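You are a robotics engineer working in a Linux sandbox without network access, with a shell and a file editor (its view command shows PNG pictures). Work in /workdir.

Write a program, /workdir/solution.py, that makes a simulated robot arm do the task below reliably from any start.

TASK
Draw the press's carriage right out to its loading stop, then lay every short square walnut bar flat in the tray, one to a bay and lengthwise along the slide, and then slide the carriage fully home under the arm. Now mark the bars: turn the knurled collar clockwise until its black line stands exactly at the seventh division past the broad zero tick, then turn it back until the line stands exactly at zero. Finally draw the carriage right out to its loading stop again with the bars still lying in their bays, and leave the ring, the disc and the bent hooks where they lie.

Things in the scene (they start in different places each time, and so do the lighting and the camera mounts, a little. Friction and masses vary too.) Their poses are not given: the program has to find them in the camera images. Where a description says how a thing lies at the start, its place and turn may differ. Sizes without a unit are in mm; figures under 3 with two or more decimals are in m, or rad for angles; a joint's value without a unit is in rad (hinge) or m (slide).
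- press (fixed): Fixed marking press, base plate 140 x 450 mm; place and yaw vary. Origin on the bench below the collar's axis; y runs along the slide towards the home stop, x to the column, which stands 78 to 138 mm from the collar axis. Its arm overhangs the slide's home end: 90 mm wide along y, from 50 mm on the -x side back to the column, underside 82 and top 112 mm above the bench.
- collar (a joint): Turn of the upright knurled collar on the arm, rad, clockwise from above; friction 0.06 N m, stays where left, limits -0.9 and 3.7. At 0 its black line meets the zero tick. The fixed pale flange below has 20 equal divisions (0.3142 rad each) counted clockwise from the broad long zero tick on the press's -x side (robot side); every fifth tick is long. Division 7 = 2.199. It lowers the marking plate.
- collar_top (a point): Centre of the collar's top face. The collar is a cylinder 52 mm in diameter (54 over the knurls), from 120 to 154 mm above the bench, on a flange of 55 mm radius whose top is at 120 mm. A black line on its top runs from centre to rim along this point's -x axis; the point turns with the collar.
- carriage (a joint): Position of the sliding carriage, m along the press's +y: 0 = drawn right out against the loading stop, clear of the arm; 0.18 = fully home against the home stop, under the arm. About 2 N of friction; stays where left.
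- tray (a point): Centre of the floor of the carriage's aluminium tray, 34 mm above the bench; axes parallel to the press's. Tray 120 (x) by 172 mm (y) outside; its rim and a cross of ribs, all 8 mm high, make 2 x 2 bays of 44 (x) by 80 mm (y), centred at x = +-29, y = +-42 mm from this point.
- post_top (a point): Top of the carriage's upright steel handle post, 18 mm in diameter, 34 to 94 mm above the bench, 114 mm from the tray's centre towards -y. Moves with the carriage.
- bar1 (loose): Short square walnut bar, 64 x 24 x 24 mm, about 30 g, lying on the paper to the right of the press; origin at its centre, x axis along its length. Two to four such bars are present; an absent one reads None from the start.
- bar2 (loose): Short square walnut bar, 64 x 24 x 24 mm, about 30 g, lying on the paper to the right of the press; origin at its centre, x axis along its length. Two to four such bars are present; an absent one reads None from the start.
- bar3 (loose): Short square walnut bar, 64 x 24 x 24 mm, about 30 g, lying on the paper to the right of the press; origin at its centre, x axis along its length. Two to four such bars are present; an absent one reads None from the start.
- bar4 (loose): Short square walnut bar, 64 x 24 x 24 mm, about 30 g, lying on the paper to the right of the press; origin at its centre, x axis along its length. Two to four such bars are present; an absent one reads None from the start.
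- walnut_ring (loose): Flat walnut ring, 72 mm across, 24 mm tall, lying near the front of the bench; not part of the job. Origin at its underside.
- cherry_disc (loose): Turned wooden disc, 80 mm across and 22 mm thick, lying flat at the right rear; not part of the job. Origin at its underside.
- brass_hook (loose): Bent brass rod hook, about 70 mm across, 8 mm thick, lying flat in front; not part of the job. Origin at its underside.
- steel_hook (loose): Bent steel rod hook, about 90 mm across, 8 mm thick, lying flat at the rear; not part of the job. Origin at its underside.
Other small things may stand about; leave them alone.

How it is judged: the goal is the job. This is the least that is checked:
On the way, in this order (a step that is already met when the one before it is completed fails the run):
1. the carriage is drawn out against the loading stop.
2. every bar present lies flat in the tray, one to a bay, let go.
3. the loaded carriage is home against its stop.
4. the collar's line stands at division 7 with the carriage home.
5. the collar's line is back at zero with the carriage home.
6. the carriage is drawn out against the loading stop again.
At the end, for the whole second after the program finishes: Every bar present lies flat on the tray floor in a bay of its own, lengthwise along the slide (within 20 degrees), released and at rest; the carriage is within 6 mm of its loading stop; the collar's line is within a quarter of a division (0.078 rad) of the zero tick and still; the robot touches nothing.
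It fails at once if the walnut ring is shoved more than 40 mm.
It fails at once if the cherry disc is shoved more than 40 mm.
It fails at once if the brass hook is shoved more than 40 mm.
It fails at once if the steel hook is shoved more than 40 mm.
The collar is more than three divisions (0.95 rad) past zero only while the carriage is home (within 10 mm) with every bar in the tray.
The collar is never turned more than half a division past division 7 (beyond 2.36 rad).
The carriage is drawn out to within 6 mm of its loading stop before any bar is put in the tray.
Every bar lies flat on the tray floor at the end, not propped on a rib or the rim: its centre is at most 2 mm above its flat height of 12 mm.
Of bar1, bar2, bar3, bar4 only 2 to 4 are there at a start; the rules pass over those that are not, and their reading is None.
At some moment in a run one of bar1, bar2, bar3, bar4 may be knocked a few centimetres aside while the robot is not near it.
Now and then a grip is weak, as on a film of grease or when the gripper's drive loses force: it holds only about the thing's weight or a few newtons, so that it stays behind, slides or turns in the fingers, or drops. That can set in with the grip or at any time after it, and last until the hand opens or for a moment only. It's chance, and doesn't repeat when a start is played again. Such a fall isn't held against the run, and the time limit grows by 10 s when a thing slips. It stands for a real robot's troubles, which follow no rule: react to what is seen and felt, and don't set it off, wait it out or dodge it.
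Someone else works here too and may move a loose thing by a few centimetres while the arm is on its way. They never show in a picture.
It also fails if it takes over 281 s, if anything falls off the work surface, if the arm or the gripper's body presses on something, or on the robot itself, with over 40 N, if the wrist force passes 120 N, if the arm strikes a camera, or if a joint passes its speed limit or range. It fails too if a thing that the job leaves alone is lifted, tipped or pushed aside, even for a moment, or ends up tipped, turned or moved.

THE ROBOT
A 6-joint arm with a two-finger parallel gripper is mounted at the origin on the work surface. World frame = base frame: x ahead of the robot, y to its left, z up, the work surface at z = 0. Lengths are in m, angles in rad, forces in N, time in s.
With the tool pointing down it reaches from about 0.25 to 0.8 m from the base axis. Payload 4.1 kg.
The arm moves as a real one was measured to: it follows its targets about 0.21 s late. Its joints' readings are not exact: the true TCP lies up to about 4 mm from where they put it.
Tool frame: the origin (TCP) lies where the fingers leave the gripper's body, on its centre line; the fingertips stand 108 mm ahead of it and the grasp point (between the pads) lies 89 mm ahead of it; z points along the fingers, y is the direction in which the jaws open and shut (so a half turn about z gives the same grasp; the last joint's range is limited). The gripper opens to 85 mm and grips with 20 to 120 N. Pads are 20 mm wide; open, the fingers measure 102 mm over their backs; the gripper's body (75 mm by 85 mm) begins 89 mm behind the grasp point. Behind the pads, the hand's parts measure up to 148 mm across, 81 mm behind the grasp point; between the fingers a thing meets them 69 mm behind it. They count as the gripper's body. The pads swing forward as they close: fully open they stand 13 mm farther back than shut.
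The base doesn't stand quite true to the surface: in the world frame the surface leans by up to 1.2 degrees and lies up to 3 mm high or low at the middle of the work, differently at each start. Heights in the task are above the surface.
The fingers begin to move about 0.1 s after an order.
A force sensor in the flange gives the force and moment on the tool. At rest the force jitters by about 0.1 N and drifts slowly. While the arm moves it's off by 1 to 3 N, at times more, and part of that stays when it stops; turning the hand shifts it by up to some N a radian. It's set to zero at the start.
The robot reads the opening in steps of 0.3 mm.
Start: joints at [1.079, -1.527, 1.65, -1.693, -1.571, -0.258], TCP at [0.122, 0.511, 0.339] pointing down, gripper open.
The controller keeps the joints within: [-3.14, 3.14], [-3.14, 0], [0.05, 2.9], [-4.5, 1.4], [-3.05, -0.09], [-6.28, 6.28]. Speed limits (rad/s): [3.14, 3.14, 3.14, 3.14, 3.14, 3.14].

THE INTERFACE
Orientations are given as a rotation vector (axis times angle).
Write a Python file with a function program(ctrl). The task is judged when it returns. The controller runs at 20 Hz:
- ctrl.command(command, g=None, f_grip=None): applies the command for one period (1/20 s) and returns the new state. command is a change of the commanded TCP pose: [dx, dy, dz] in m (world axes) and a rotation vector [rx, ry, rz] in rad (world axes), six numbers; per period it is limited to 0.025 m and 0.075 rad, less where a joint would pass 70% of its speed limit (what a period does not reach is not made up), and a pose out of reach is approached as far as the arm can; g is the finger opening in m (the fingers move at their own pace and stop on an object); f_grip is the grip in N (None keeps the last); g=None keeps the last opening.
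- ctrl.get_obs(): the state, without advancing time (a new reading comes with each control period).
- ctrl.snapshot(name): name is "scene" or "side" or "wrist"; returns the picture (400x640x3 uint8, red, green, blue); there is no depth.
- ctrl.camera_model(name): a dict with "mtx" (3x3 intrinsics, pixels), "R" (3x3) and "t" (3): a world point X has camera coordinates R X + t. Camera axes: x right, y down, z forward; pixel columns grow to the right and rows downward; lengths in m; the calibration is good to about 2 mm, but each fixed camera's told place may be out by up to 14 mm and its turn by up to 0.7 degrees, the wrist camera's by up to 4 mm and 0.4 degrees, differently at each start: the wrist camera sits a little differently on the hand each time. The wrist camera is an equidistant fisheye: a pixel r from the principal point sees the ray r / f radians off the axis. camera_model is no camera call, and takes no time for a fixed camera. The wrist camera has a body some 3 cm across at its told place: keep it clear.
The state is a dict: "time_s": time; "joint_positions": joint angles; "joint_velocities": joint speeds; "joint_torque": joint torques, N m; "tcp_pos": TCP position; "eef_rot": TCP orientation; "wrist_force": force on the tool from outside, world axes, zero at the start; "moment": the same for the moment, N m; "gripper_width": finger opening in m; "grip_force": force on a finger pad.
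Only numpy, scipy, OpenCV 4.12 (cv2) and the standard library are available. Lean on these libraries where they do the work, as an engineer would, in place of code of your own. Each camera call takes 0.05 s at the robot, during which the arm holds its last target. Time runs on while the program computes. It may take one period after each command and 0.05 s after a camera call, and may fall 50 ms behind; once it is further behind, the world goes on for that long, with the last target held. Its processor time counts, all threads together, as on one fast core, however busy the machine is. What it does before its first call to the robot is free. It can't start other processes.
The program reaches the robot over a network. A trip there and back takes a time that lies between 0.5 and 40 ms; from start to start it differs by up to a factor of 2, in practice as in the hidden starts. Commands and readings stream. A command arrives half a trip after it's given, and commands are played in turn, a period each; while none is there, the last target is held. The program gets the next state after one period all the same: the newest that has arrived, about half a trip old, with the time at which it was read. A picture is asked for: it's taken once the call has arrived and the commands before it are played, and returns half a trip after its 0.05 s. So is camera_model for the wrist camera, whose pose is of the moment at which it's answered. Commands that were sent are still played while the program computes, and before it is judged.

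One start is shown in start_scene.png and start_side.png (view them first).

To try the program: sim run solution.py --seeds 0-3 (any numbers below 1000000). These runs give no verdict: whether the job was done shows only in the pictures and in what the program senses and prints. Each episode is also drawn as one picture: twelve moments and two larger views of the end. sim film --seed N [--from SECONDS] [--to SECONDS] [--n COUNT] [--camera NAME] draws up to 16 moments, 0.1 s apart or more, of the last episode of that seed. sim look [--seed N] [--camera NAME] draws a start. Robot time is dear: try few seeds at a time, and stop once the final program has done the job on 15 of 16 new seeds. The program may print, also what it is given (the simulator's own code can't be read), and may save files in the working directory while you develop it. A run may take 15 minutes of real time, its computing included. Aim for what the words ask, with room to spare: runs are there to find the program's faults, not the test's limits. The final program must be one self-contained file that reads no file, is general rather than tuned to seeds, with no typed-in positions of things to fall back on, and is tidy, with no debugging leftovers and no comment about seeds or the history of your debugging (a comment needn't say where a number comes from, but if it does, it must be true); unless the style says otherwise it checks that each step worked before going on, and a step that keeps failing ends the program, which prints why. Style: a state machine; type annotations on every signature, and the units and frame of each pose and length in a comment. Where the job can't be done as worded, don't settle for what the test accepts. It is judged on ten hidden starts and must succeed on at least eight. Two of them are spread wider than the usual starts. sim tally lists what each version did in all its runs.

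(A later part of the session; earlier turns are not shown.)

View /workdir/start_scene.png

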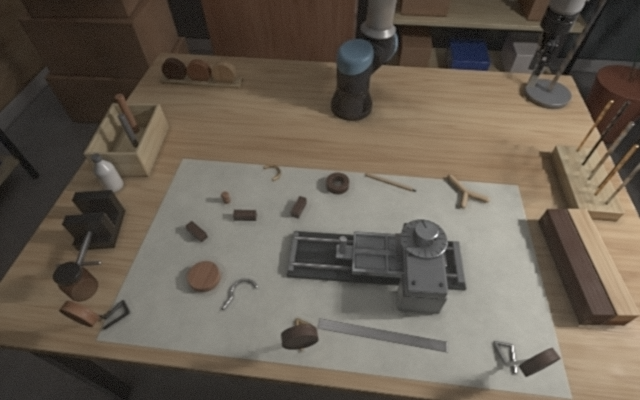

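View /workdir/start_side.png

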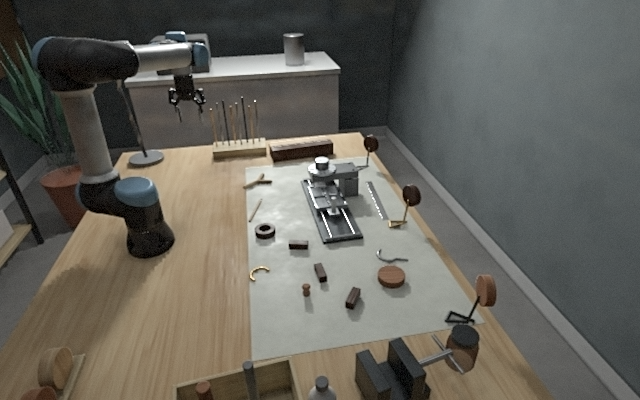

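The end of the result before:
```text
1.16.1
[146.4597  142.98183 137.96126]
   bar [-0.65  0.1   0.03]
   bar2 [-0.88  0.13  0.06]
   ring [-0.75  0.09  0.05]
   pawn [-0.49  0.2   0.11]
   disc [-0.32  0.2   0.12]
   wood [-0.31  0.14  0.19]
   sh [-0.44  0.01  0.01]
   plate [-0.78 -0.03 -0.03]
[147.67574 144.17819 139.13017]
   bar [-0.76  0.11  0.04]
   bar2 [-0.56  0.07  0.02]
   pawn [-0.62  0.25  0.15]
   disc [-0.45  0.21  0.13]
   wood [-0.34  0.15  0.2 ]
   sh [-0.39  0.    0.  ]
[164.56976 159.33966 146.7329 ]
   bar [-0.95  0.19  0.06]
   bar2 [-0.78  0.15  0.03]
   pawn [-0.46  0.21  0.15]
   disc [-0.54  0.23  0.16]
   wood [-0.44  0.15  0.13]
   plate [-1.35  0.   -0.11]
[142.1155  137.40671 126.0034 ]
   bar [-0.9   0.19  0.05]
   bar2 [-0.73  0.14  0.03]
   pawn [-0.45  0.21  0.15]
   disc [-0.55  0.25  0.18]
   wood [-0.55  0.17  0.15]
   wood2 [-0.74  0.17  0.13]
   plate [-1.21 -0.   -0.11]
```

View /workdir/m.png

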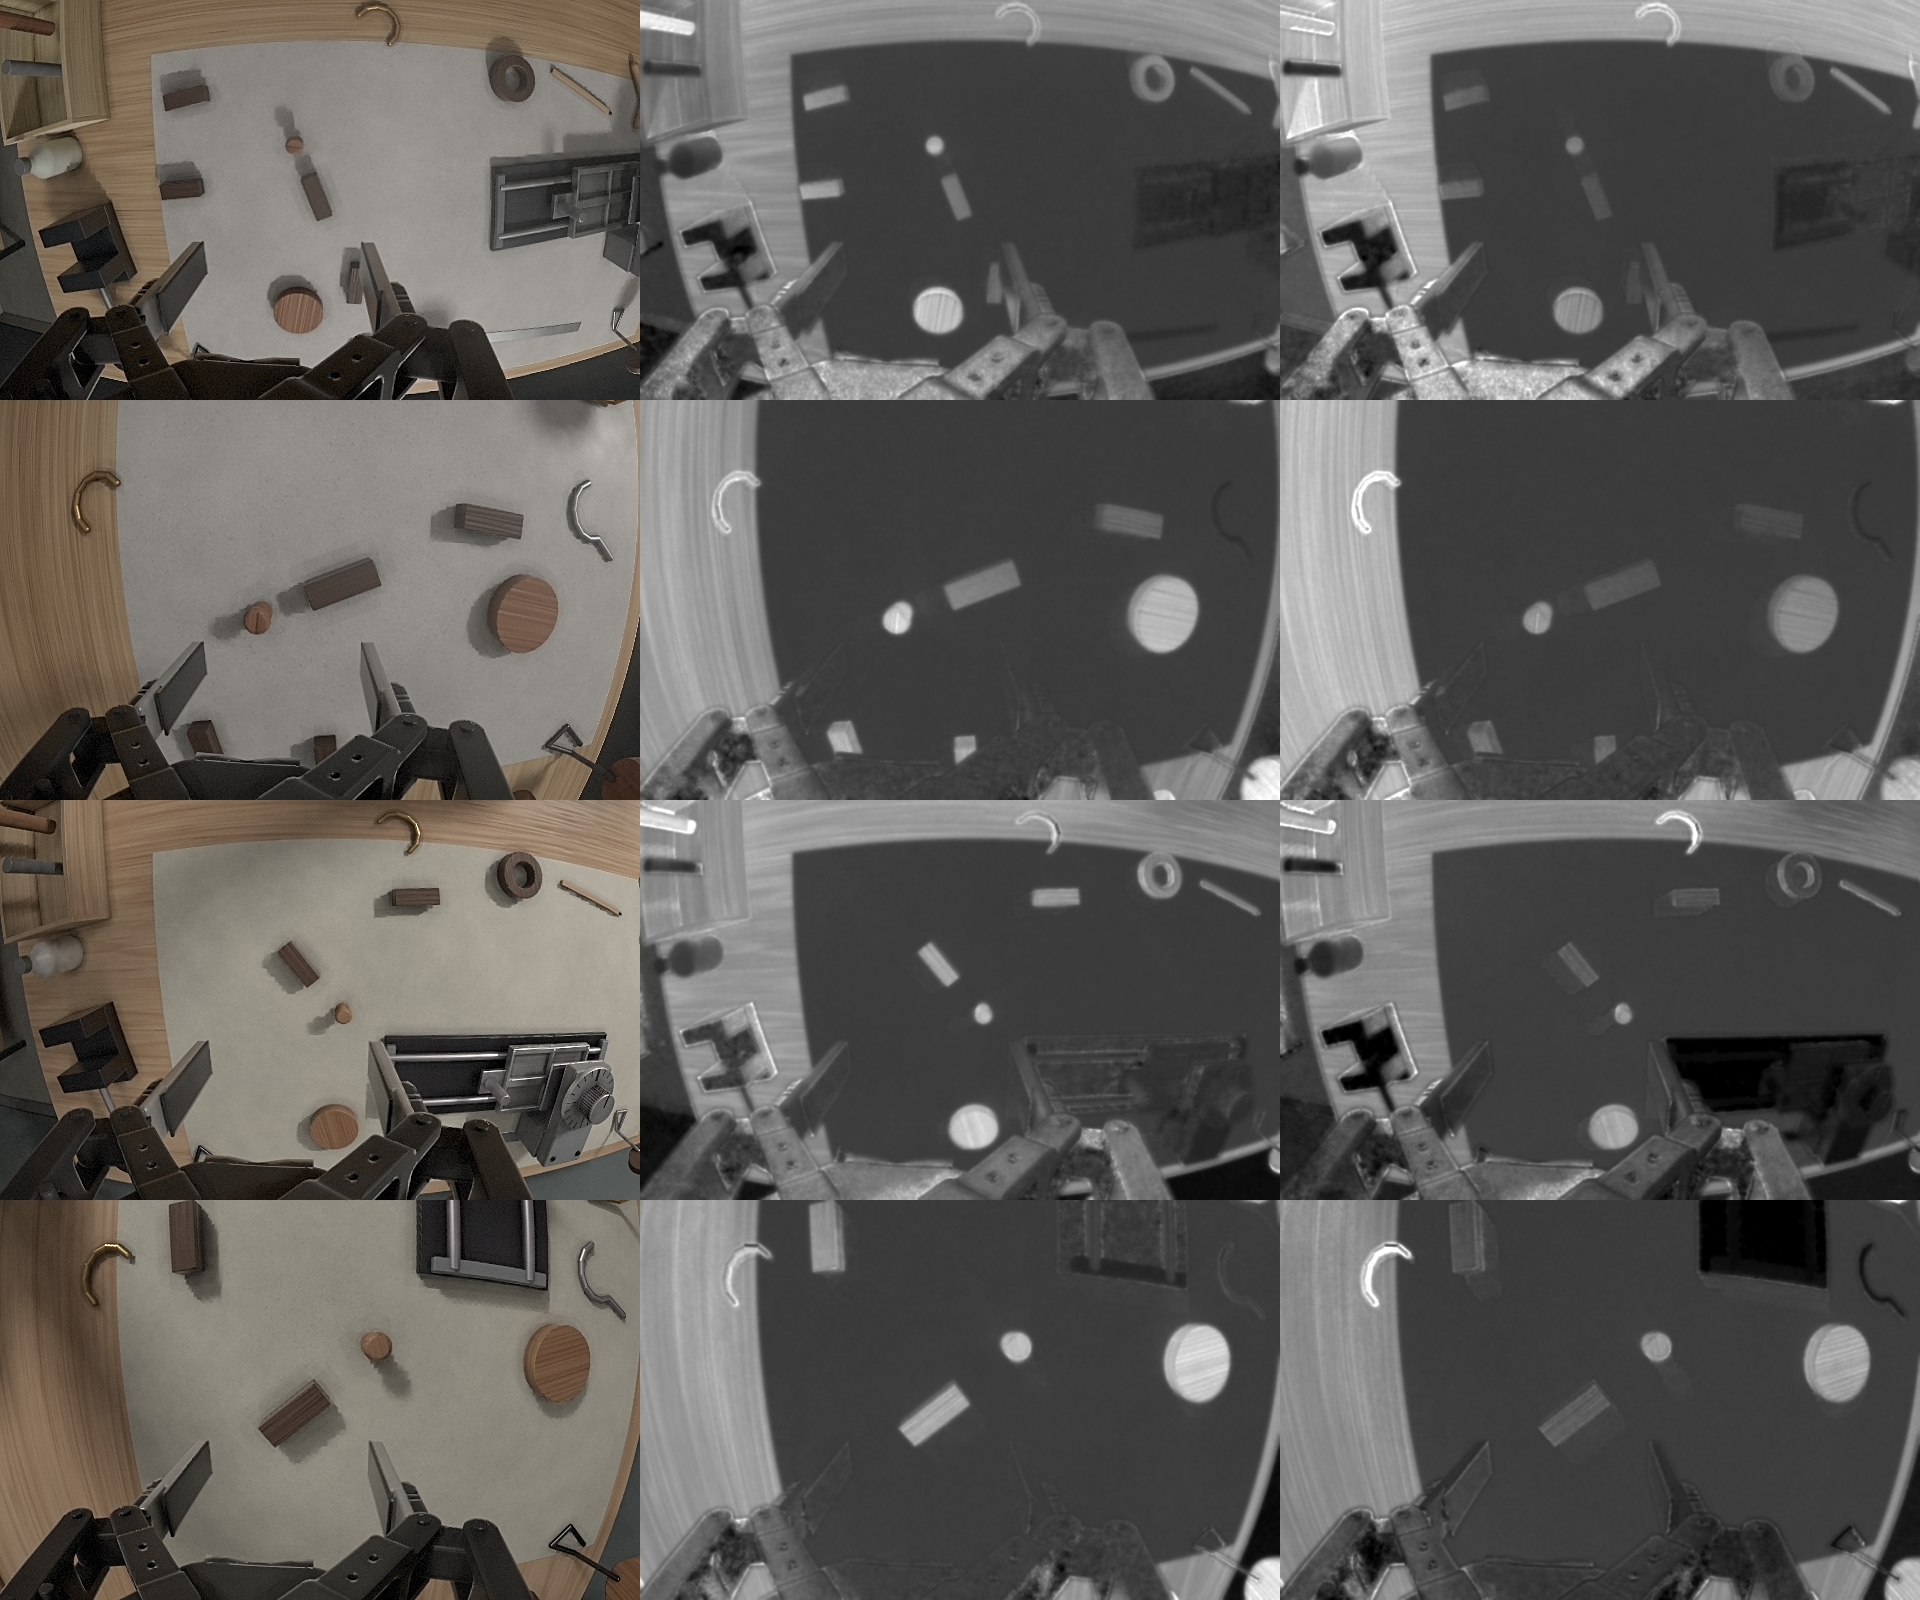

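```bash
cd /workdir; cat > dev/a_head.py <<'E'
"""Load walnut bars into the marking press, mark them and draw the carriage out again.

Lengths are in m, angles in rad, forces in N, times in s, picture places in pixels.
Frames (a Pose maps points of the inner frame into the outer one):
  world  the robot's base frame.
  press  origin on the bench below the collar, y towards the home stop, z normal to the bench.
         All work is planned in this frame, so the lean of the bench is taken care of.
  tool   origin at the TCP, z along the fingers, y along the jaws; the camera sits on its +x side.
  bar    origin at a bar's centre, x along its length.
The heading of the hand is the angle of the tool's x axis, counter-clockwise from the outer frame's x.
"""
from __future__ import annotations

import itertools
from dataclasses import dataclass, field
from enum import Enum, auto
from functools import cached_property
from typing import Any, Callable

import cv2
import numpy as np
from scipy import ndimage, optimize
from scipy.spatial.transform import RigidTransform as Pose
from scipy.spatial.transform import Rotation

Array = np.ndarray

# The press: m, press frame.
PLATE_HALF_X, PLATE_Y, PLATE_TOP = 0.070, (-0.340, 0.110), 0.012
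FLANGE_RADIUS, FLANGE_TOP = 0.055, 0.120
COLLAR_RADIUS, COLLAR_TOP = 0.027, 0.154
TRAVEL = 0.180                                  # carriage: 0 is drawn out, TRAVEL is home
TRAY_HALF, TRAY_FLOOR, RIM_TOP = (0.060, 0.086), 0.034, 0.042
POST_Y, POST_RADIUS, POST_TOP = -0.114, 0.009, 0.094      # POST_Y from the tray's centre
LUG_HALF_X, LUG_Y = 0.020, -0.129               # the lug that carries the post; LUG_Y from the tray's centre
BAY_HALF = (0.022, 0.040)
BAYS = [np.array([x, y - TRAVEL]) for y in (0.042, -0.042) for x in (0.029, -0.029)]   # carriage drawn out
DIVISION = 2 * np.pi / 20                       # rad
MARK_ANGLE = 7 * DIVISION                       # rad, clockwise from the zero tick

BAR_HALF = np.array([0.032, 0.012, 0.012])      # m, bar frame

# The hand: m, tool frame.
TIP_SHUT = 0.108
FULL_OPENING = 0.085


class Failure(Exception):
    """A step cannot be done; the message says why."""


# ---------------------------------------------------------------- geometry

def upright(position: Array, yaw: float) -> Pose:
    """Pose at `position` (m), turned by `yaw` (rad) about z, in the frame of `position`."""
    return Pose.from_components(position, Rotation.from_euler("z", yaw))


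def hand_pose(position: Array, heading: float) -> Pose:
    """Tool pointing down with its TCP at `position` (m), in the frame of `position`."""
    return Pose.from_components(position, Rotation.from_euler("xz", [np.pi, heading]))


def nudged(pose: Pose, change: Array) -> Pose:
    """`pose` shifted by change[:3] (m) and turned by the rotation vector change[3:], in its own axes."""
    return pose * Pose.from_components(change[:3], Rotation.from_rotvec(change[3:]))


def yaw_of(pose: Pose) -> float:
    """Angle (rad) of a pose's x axis about the outer frame's z."""
    matrix = pose.as_matrix()
    return float(np.arctan2(matrix[1, 0], matrix[0, 0]))


def wrap(angle: float, period: float = 2 * np.pi) -> float:
    """`angle` (rad) brought to within half a period of zero."""
    return (angle + period / 2) % period - period / 2


def along(heading: float) -> Array:
    """Horizontal unit vector at `heading` (rad)."""
    return np.array([np.cos(heading), np.sin(heading), 0.0])


def box(xs: tuple[float, float], ys: tuple[float, float], zs: tuple[float, float]) -> Array:
    """Corners (m) of a box, in the frame of its limits."""
    return np.array(list(itertools.product(xs, ys, zs)))


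def cylinder(radius: float, zs: tuple[float, float]) -> Array:
    """Points (m) on both rims of a cylinder about the z axis."""
    return np.array([radius * along(a) + [0, 0, z] for a in np.linspace(0, 2 * np.pi, 25) for z in zs])


def tip_reach(opening: float) -> float:
    """Tool z (m) of the fingertips, which swing back on their links as the hand opens."""
    link = 0.057
    return TIP_SHUT - link + float(np.sqrt(link ** 2 - (opening / 2 - 0.006) ** 2))


# ---------------------------------------------------------------- pictures

@dataclass
class Camera:
    """The wrist camera, an equidistant fisheye."""
    matrix: Array       # intrinsics, pixels
    mount: Pose         # camera in the tool frame, m

    def pixels(self, points: Array) -> Array:
        """Pixels of `points` (m, camera frame)."""
        rays = points[:, :2] / np.maximum(points[:, 2:], 1e-3)
        return cv2.fisheye.distortPoints(rays[None], self.matrix, np.zeros(4))[0]


@dataclass
class View:
    """One wrist picture. Methods take the pose in the world of the frame that they work in."""
    camera: Camera
    rgb: Array
    hand: Pose          # tool in the world, m
    opening: float      # m

    def eye(self, frame: Pose) -> Pose:
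        """The camera in `frame`."""
        return frame.inv() * self.hand * self.camera.mount

    def project(self, frame: Pose, points: Array) -> Array:
        """Pixels of `points` (m, in `frame`)."""
        return self.camera.pixels(self.eye(frame).inv().apply(points))

    def on_plane(self, frame: Pose, pixels: Array, height: float) -> Array:
        """Where the rays of `pixels` meet the plane z = `height` (m, in `frame`)."""
        flat = cv2.fisheye.undistortPoints(pixels[None].astype(float), self.camera.matrix, np.zeros(4))[0]
        eye = self.eye(frame)
        rays = eye.rotation.apply(np.c_[flat, np.ones(len(flat))])
        return eye.translation + rays * (height - eye.translation[2]) / rays[:, 2:]

    def top_view(self, image: Array, frame: Pose, centre: Array, half: int, step: float) -> Array:
        """`image` resampled on the level plane through `centre` (m, in `frame`).

        Columns run along x and rows along y, `step` (m) apart, with `centre` at index `half`.
        """
        to_camera = self.eye(frame).inv().as_matrix()[:3]
        corner = np.r_[centre - [half * step, half * step, 0], 1]
        rays = np.c_[to_camera[:, :2] * step, to_camera @ corner]
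        maps = cv2.fisheye.initUndistortRectifyMap(self.camera.matrix, np.zeros(4), np.linalg.inv(rays),
                                                   np.eye(3), (2 * half + 1,) * 2, cv2.CV_32FC1)
        return cv2.remap(image, *maps, cv2.INTER_LINEAR)

    def outline(self, frame: Pose, solids: list[Array], margin: int = 0) -> Array:
        """Mask of convex `solids` (m, in `frame`), grown by `margin` pixels."""
        mask = np.zeros(self.rgb.shape[:2], np.uint8)
        for solid in solids:
            hull = cv2.convexHull(np.round(16 * self.project(frame, solid)).astype(np.int32))
            cv2.fillConvexPoly(mask, hull, 1, shift=4)
        return cv2.dilate(mask, np.ones((2 * margin + 1,) * 2, np.uint8))

    @cached_property
    def clear(self) -> Array:
        """Mask of the pixels that the gripper does not hide."""
        gap, tip = self.opening / 2, tip_reach(self.opening)
        solids = [box((-0.04, 0.036), (-0.04, 0.04), (-0.02, 0.0))]
        for side in ([1, 1, 1], [1, -1, 1]):
            pad = box((-0.011, 0.011), (gap, gap + 0.009), (tip - 0.038, tip))
            knuckle = box((-0.02, 0.02), (gap, gap + 0.032), (tip - 0.055, tip - 0.042))
            root = box((-0.02, 0.02), (0.005, 0.074), (-0.01, 0.012))
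            solids += [pad * side, np.r_[pad[::2], pad[::2] + [0, 0, 0.02], knuckle] * side,
                       np.r_[knuckle, root] * side]
        return 1 - self.outline(self.hand, solids, 6)

    @cached_property
    def grey(self) -> Array:
        """Brightness."""
        return cv2.GaussianBlur(self.rgb.astype(np.float32).mean(axis=2), (0, 0), 0.7)

    @cached_property
    def ink(self) -> Array:
        """How much darker than their surroundings thin marks are, 0 to 1."""
        ground = cv2.morphologyEx(self.grey, cv2.MORPH_CLOSE, np.ones((15, 15), np.uint8))
        return (ground - self.grey) / (ground + 10) * self.clear

    @cached_property
    def tones(self) -> tuple[Array, Array, Array]:
        """Log brightness, log red/green and log green/blue, each relative to the paper."""
        logs = np.log(cv2.GaussianBlur(self.rgb.astype(np.float32), (0, 0), 0.9) + 8)
        sample = logs[::4, ::4][self.clear[::4, ::4] > 0]
        pale = sample[np.ptp(sample, axis=1) <= np.percentile(np.ptp(sample, axis=1), 25) + 0.08]
        paper = np.median(pale[pale[:, 1] >= np.median(pale[:, 1])], axis=0)
        red, green, blue = cv2.split(logs - paper)
        return green, red - green, green - blue

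    @cached_property
    def walnut(self) -> Array:
        """Mask of dark red-brown wood; the bench and the other woods are yellower."""
        light, red, yellow = self.tones
        mask = (red > 0.04) & (yellow > -0.035) & (yellow < 0.55 * red + 0.015) & (light < -0.2)
        mask = cv2.morphologyEx(mask.astype(np.uint8) * self.clear, cv2.MORPH_OPEN, np.ones((3, 3), np.uint8))
        return cv2.morphologyEx(mask, cv2.MORPH_CLOSE, np.ones((3, 3), np.uint8))


def sample(image: Array, pixels: Array) -> Array:
    """Values of `image` at `pixels` (last axis: column, row); 0 outside it."""
    return ndimage.map_coordinates(image, [pixels[..., 1], pixels[..., 0]], order=1, output=float)


def edge(start: Array, end: Array, count: int) -> Array:
    """Samples of a straight edge, brighter on its right as seen from above: rows of (point, direction), m."""
    points = np.linspace(start, end, count)
    direction = np.subtract(end, start) / np.linalg.norm(np.subtract(end, start))
    return np.stack([points, np.broadcast_to(direction, points.shape)], axis=1)


def edge_pixels(view: View, frame: Pose, edges: Array) -> tuple[Array, Array]:
    """Pixels of edge samples (m, in `frame`) and their picture normals towards the bright side."""
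    here, ahead = np.split(view.project(frame, np.r_[edges[:, 0], edges[:, 0] + 1e-3 * edges[:, 1]]), 2)
    tangents = (ahead - here) / np.linalg.norm(ahead - here, axis=1, keepdims=True)
    return here, np.c_[-tangents[:, 1], tangents[:, 0]]


@dataclass
class Matches:
    """Model edges and where they were found in a picture."""
    view: View
    points: Array       # m, model frame
    pixels: Array
    normals: Array

    def misses(self, frame: Pose) -> Array:
        """Distances (pixels) of the found edges from those of the model at `frame`."""
        if not len(self.points):
            return np.zeros(0)
        return np.sum((self.view.project(frame, self.points) - self.pixels) * self.normals, axis=1)


def match_edges(view: View, image: Array, frame: Pose, edges: Array, visible: Array,
                reach: float, least: float) -> Matches:
    """Find the steepest rise of `image`, at least `least` a pixel, within `reach` pixels of each edge sample."""
    pixels, normals = edge_pixels(view, frame, edges)
    offsets = np.arange(-reach, reach + 0.01, 0.125)
    lines = pixels[:, None] + offsets[:, None] * normals[:, None]
    rise = sample(image, lines + 0.5 * normals[:, None]) - sample(image, lines - 0.5 * normals[:, None])
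    rise = ndimage.gaussian_filter1d(rise, 3, axis=1)
    best = rise.argmax(axis=1)
    good = ((rise.max(axis=1) > least) & (best > 0) & (best < len(offsets) - 1)
            & (sample(visible, lines[:, ::4]).min(axis=1) > 0.99))
    return Matches(view, edges[good, 0], lines[np.arange(len(best)), best][good], normals[good])


def robust_fit(misses: Callable[[Array], Array], spread: Array, scale: float = 0.5) -> Array:
    """Parameters, each expected within `spread` of zero, that null `misses` (pixels), outliers beyond `scale` aside."""
    def residuals(x: Array) -> Array:
        miss = misses(x * spread) / scale
        return np.r_[np.sign(miss) * np.sqrt(np.log1p(miss ** 2)), x]
    return optimize.least_squares(residuals, np.zeros(len(spread)), max_nfev=15, ftol=1e-4).x * spread
E
cat > dev/b_press.py <<'E'


# ---------------------------------------------------------------- seeing the press

def tick_corners(index: int) -> Array:
    """Corners (m, press frame) of a tick on the flange, counter-clockwise from an inner one."""
    inner = 0.033 if index % 5 == 0 else 0.044
    half = 0.0027 if index == 0 else 0.001
    corners = [[inner, -half], [0.054, -half], [0.054, half], [inner, half]]
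    return upright(np.array([0, 0, FLANGE_TOP]), np.pi - index * DIVISION).apply(np.c_[corners, np.zeros(4)])


def tick_edges() -> Array:
    """Edge samples (m, press frame) on the flanks and the inner end of every tick."""
    edges = []
    for a, b, c, d in map(tick_corners, range(20)):
        edges += [edge(a, b, 5)[1:-1], edge(c, d, 5)[1:-1], edge(d, a, 3)[1:-1]]
    return np.concatenate(edges)


TICKS = tick_edges()
COLLAR = cylinder(COLLAR_RADIUS, (FLANGE_TOP, COLLAR_TOP))
HEAD = [COLLAR, cylinder(FLANGE_RADIUS, (0.112, FLANGE_TOP)), box((-0.05, 0.138), (-0.045, 0.045), (0.06, 0.112)),
        box((0.078, 0.138), (-0.045, 0.045), (0, 0.112))]
TRAY_PATH = box((-TRAY_HALF[0], TRAY_HALF[0]), (-TRAVEL - TRAY_HALF[1], TRAY_HALF[1]), (0.02, RIM_TOP))


def find_dial(view: View, guess: Pose, reach: float, turn: float) -> Pose | None:
    """The press in the world, by its ticks, within `reach` (m) and `turn` (rad) of `guess`."""
    step, size = 0.00125, 46
    half = size + int(reach / step)
    image = view.top_view(np.minimum(view.ink, 0.5), guess, np.array([0, 0, FLANGE_TOP]), half, step)
    image = cv2.GaussianBlur(image, (0, 0), 1.0)
    radius = np.hypot(*np.mgrid[-size:size + 1, -size:size + 1]) * step
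    band = ((radius > 0.033) & (radius < 0.053)).astype(np.float32)
    weight = cv2.matchTemplate(image ** 2, band, cv2.TM_CCORR)
    weight -= cv2.matchTemplate(image, band, cv2.TM_CCORR) ** 2 / band.sum()
    weight = np.sqrt(np.maximum(weight, 0.002 * band.sum()))
    ticks = np.array([tick_corners(i) for i in range(20)]).reshape(-1, 3)
    best, found = 0.5, None
    for yaw in np.arange(-turn, turn + 0.01, 0.035):
        fine = np.zeros((4 * len(band),) * 2, np.float32)
        corners = (upright(np.zeros(3), yaw).apply(ticks)[:, :2] / step + size) * 4 + 1.5
        cv2.fillPoly(fine, np.round(corners).astype(np.int32).reshape(20, 4, 2), 1.0)
        pattern = cv2.GaussianBlur(cv2.resize(fine, band.shape, interpolation=cv2.INTER_AREA), (0, 0), 1.0)
        pattern = (pattern - pattern[band > 0].mean()) * band
        scores = cv2.matchTemplate(image, pattern / np.linalg.norm(pattern), cv2.TM_CCORR) / weight
        _, score, _, place = cv2.minMaxLoc(scores)
        if score > best:
            best, found = score, guess * upright(np.r_[(np.array(place) + size - half) * step, 0], yaw)
    DBG.append(best)
    return found


def plate_edges(eye: Array) -> Array:
    """Edge samples on the base plate's long sides as they stand out from `eye` (m, press frame)."""
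    near, far = PLATE_Y[0] + 0.02, PLATE_Y[1] - 0.02
    right = 0.0 if eye[0] > PLATE_HALF_X else PLATE_TOP
    left = 0.0 if eye[0] < -PLATE_HALF_X else PLATE_TOP
    return np.r_[edge([PLATE_HALF_X, near, right], [PLATE_HALF_X, far, right], 50),
                 edge([-PLATE_HALF_X, far, left], [-PLATE_HALF_X, near, left], 50)]


def match_press(view: View, guess: Pose) -> tuple[Pose, list[Matches]]:
    """Fit the press (world) to one picture; also gives the matched edges of the ticks and of the plate."""
    press = guess
    plate = plate_edges(view.eye(press).translation)
    on_flange = view.clear * (1 - view.outline(press, [COLLAR], 2))
    on_bench = view.clear * (1 - view.outline(press, HEAD + [TRAY_PATH], 1))
    on_bench = cv2.dilate(on_bench, np.ones((5, 5), np.uint8))
    shade = np.log(view.grey + 15)
    spread = np.array([0.005, 0.005, 0.005, 0.01, 0.01, 0.03])
    for tick_reach, plate_reach in ((4, 0), (2.5, 8), (2, 2.5)):
        matches = [match_edges(view, view.grey, press, TICKS, on_flange, tick_reach, 4)]
        if plate_reach:
            matches.append(match_edges(view, shade, press, plate, on_bench, plate_reach, 0.06))
        change = robust_fit(lambda x: np.concatenate([m.misses(nudged(press, x)) for m in matches]),
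                            spread, tick_reach / 3)
        press = nudged(press, change)
    return press, matches


def calibrate(camera: Camera, guess: Pose, matches: list[Matches]) -> tuple[Pose, float]:
    """Fit the camera's mount and the press (world) to several pictures; also gives the median miss (pixels)."""
    told = camera.mount

    def misses(x: Array) -> Array:
        shift = Pose.from_translation(x[6:9])
        camera.mount = shift * nudged(told, np.r_[0, 0, 0, x[9:]])
        press = nudged(guess, x[:6])
        return np.concatenate([m.misses(press) for m in matches])

    spread = np.array([0.01, 0.01, 0.01, 0.01, 0.01, 0.03, 0.002, 0.002, 1e-5, 0.003, 0.003, 0.003])
    rough = robust_fit(misses, spread, 5.0)
    fine = rough + robust_fit(lambda x: misses(rough + x), spread)
    DBG.append(fine)
    return nudged(guess, fine[:6]), float(np.median(np.abs(misses(fine))))
E
cat > dev/t1.py <<'E'
import pickle,glob,time,sys,types
S=types.ModuleType('S'); sys.modules['S']=S; S.DBG=[]
exec(open('dev/a_head.py').read()+open('dev/b_press.py').read(),S.__dict__)
from S import *
np.set_printoptions(precision=4,suppress=True,linewidth=170)
def load(f):
    sc,D=pickle.load(open(f,'rb')); V=[]; cam=None
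    for im,m,o in D:
        h=Pose.from_components(o['tcp_pos'],Rotation.from_rotvec(o['eef_rot']))
        cam=cam or Camera(m['mtx'],h.inv()*Pose.from_components(m['t'],Rotation.from_matrix(m['R'])).inv())
        V.append(View(cam,im,h,o['gripper_width']))
    return cam,V
if __name__=='__main__':
  out=[];o2=[]
  for f in sorted(glob.glob('data/w_*')):
    cam,V=load(f); M=[]
    for v in V[:5]+V[6:]:
        t=time.time(); c=v.eye(Pose.identity()).translation
        g=find_dial(v,upright(np.array([c[0],c[1],0]),0),.25,.7); print(DBG[-1],time.time()-t)
        if g is None: continue
        t=time.time(); p,m=match_press(v,g); M+=m; print('  ',p.translation,p.rotation.as_rotvec(),[(len(k.points),np.median(abs(k.misses(p))).round(2)) for k in m],time.time()-t)
    t=time.time(); P,e=calibrate(cam,p,M); print(P.translation,P.rotation.as_rotvec(),e,DBG[-1][6:],time.time()-t)
    print([(np.mean(k.misses(P)).round(2),np.std(k.misses(P)).round(2)) for k in M])
    for k in range(0,4,2):
        im=M[2*k].view.rgb.copy(); im[M[2*k].view.clear==0,2]=120
        for m in M[2*k:2*k+2]:
            for q in m.pixels: cv2.circle(im,tuple(np.round(q).astype(int)),1,(0,255,0))
        out.append(im)
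    for v,z in ((V[2],.034),(V[4],.012)):
        im=v.top_view(v.rgb,P,np.array([0,-.115,z]),960,.00025)[:,960-320:960+320].transpose(1,0,2).copy()
        for y in range(-350,130,10): cv2.line(im,(960+(y+115)*4,310),(960+(y+115)*4,320+(20 if y%50==0 else 0)),(255,255,0))
        for x in (-70,-60,-20,20,60,70): im[320+4*x,::4]=(0,255,0)
        o2.append(im)
  cv2.imwrite('m.png',np.vstack([np.hstack(out[:2]),np.hstack(out[2:])])[...,::-1]); cv2.imwrite('m1.png',np.vstack(o2)[...,::-1])
E
python3 dev/t1.py
```

View /workdir/m.png

View /workdir/m1.png

```text
0.7901097536087036 0.3410015106201172
   [ 0.5285  0.3176 -0.0042] [-0.0032  0.0165  0.1211] [(137, np.float64(0.2)), (54, np.float64(0.18))] 0.347747802734375
0.8441043496131897 0.36833882331848145
   [ 0.5295  0.3176 -0.0036] [-0.0017  0.0151  0.1207] [(137, np.float64(0.1)), (19, np.float64(0.1))] 0.31733202934265137
0.5 0.288632869720459
0.7373048067092896 0.2778339385986328
   [ 0.5344  0.3183 -0.0029] [-0.0008  0.0191  0.1214] [(81, np.float64(0.09)), (53, np.float64(0.17))] 0.2622811794281006
0.7287711501121521 0.2520601749420166
   [ 0.5319  0.3189 -0.0032] [-0.0073  0.0172  0.1199] [(82, np.float64(0.23)), (55, np.float64(0.1))] 0.26349759101867676
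0.5 0.2653183937072754
0.5420931577682495 0.28789353370666504
   [ 0.7607 -0.1213  0.0005] [-0.0003 -0.0004  0.151 ] [(3, np.float64(0.56)), (1, np.float64(0.01))] 0.29298996925354004
[ 0.5322  0.3194 -0.0009] [-0.0026  0.0128  0.1048] 0.3189448643430005 [ 0.0024  0.0037 -0.     -0.0024 -0.0057  0.0139] 4.198882818222046
[(np.float64(-0.21), np.float64(0.34)), (np.float64(0.26), np.float64(0.54)), (np.float64(-0.03), np.float64(0.77)), (np.float64(0.31), np.float64(0.33)), (np.float64(-0.07), np.float64(0.28)), (np.float64(0.13), np.float64(0.26)), (np.float64(-0.24), np.float64(0.53)), (np.float64(0.03), np.float64(0.19)), (np.float64(-263.25), np.float64(1.08)), (np.float64(-220.93), np.float64(0.0))]
0.7849841713905334 0.29927849769592285
   [0.6837 0.1385 0.0024] [-0.0042  0.0117 -0.0162] [(131, np.float64(0.15)), (53, np.float64(0.2))] 0.3072938919067383
0.7683365345001221 0.2769174575805664
   [0.6845 0.1382 0.0017] [-0.0055  0.0057 -0.0169] [(131, np.float64(0.1)), (16, np.float64(0.14))] 0.3557555675506592
0.5 0.2766084671020508
0.8153015971183777 0.29395031929016113
   [0.6842 0.1409 0.0022] [ 0.001   0.0118 -0.0173] [(137, np.float64(0.12)), (54, np.float64(0.14))] 0.32809877395629883
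0.8325700163841248 0.304793119430542
   [0.6832 0.142  0.0009] [-0.0081  0.0089 -0.0204] [(115, np.float64(0.14)), (74, np.float64(0.2))] 0.33936452865600586
0.5 0.3055148124694824
0.5 0.32871413230895996
[0.6836 0.1403 0.0037] [ 0.0016  0.0125 -0.0306] 0.12892471275529366 [-0.0004  0.0001  0.      0.0017 -0.0064  0.0118] 1.333299160003662
[(np.float64(-0.16), np.float64(0.16)), (np.float64(-0.09), np.float64(0.43)), (np.float64(-0.01), np.float64(0.22)), (np.float64(-0.12), np.float64(0.19)), (np.float64(0.01), np.float64(0.25)), (np.float64(0.03), np.float64(0.21)), (np.float64(-0.19), np.float64(0.27)), (np.float64(0.27), np.float64(0.58))]
```

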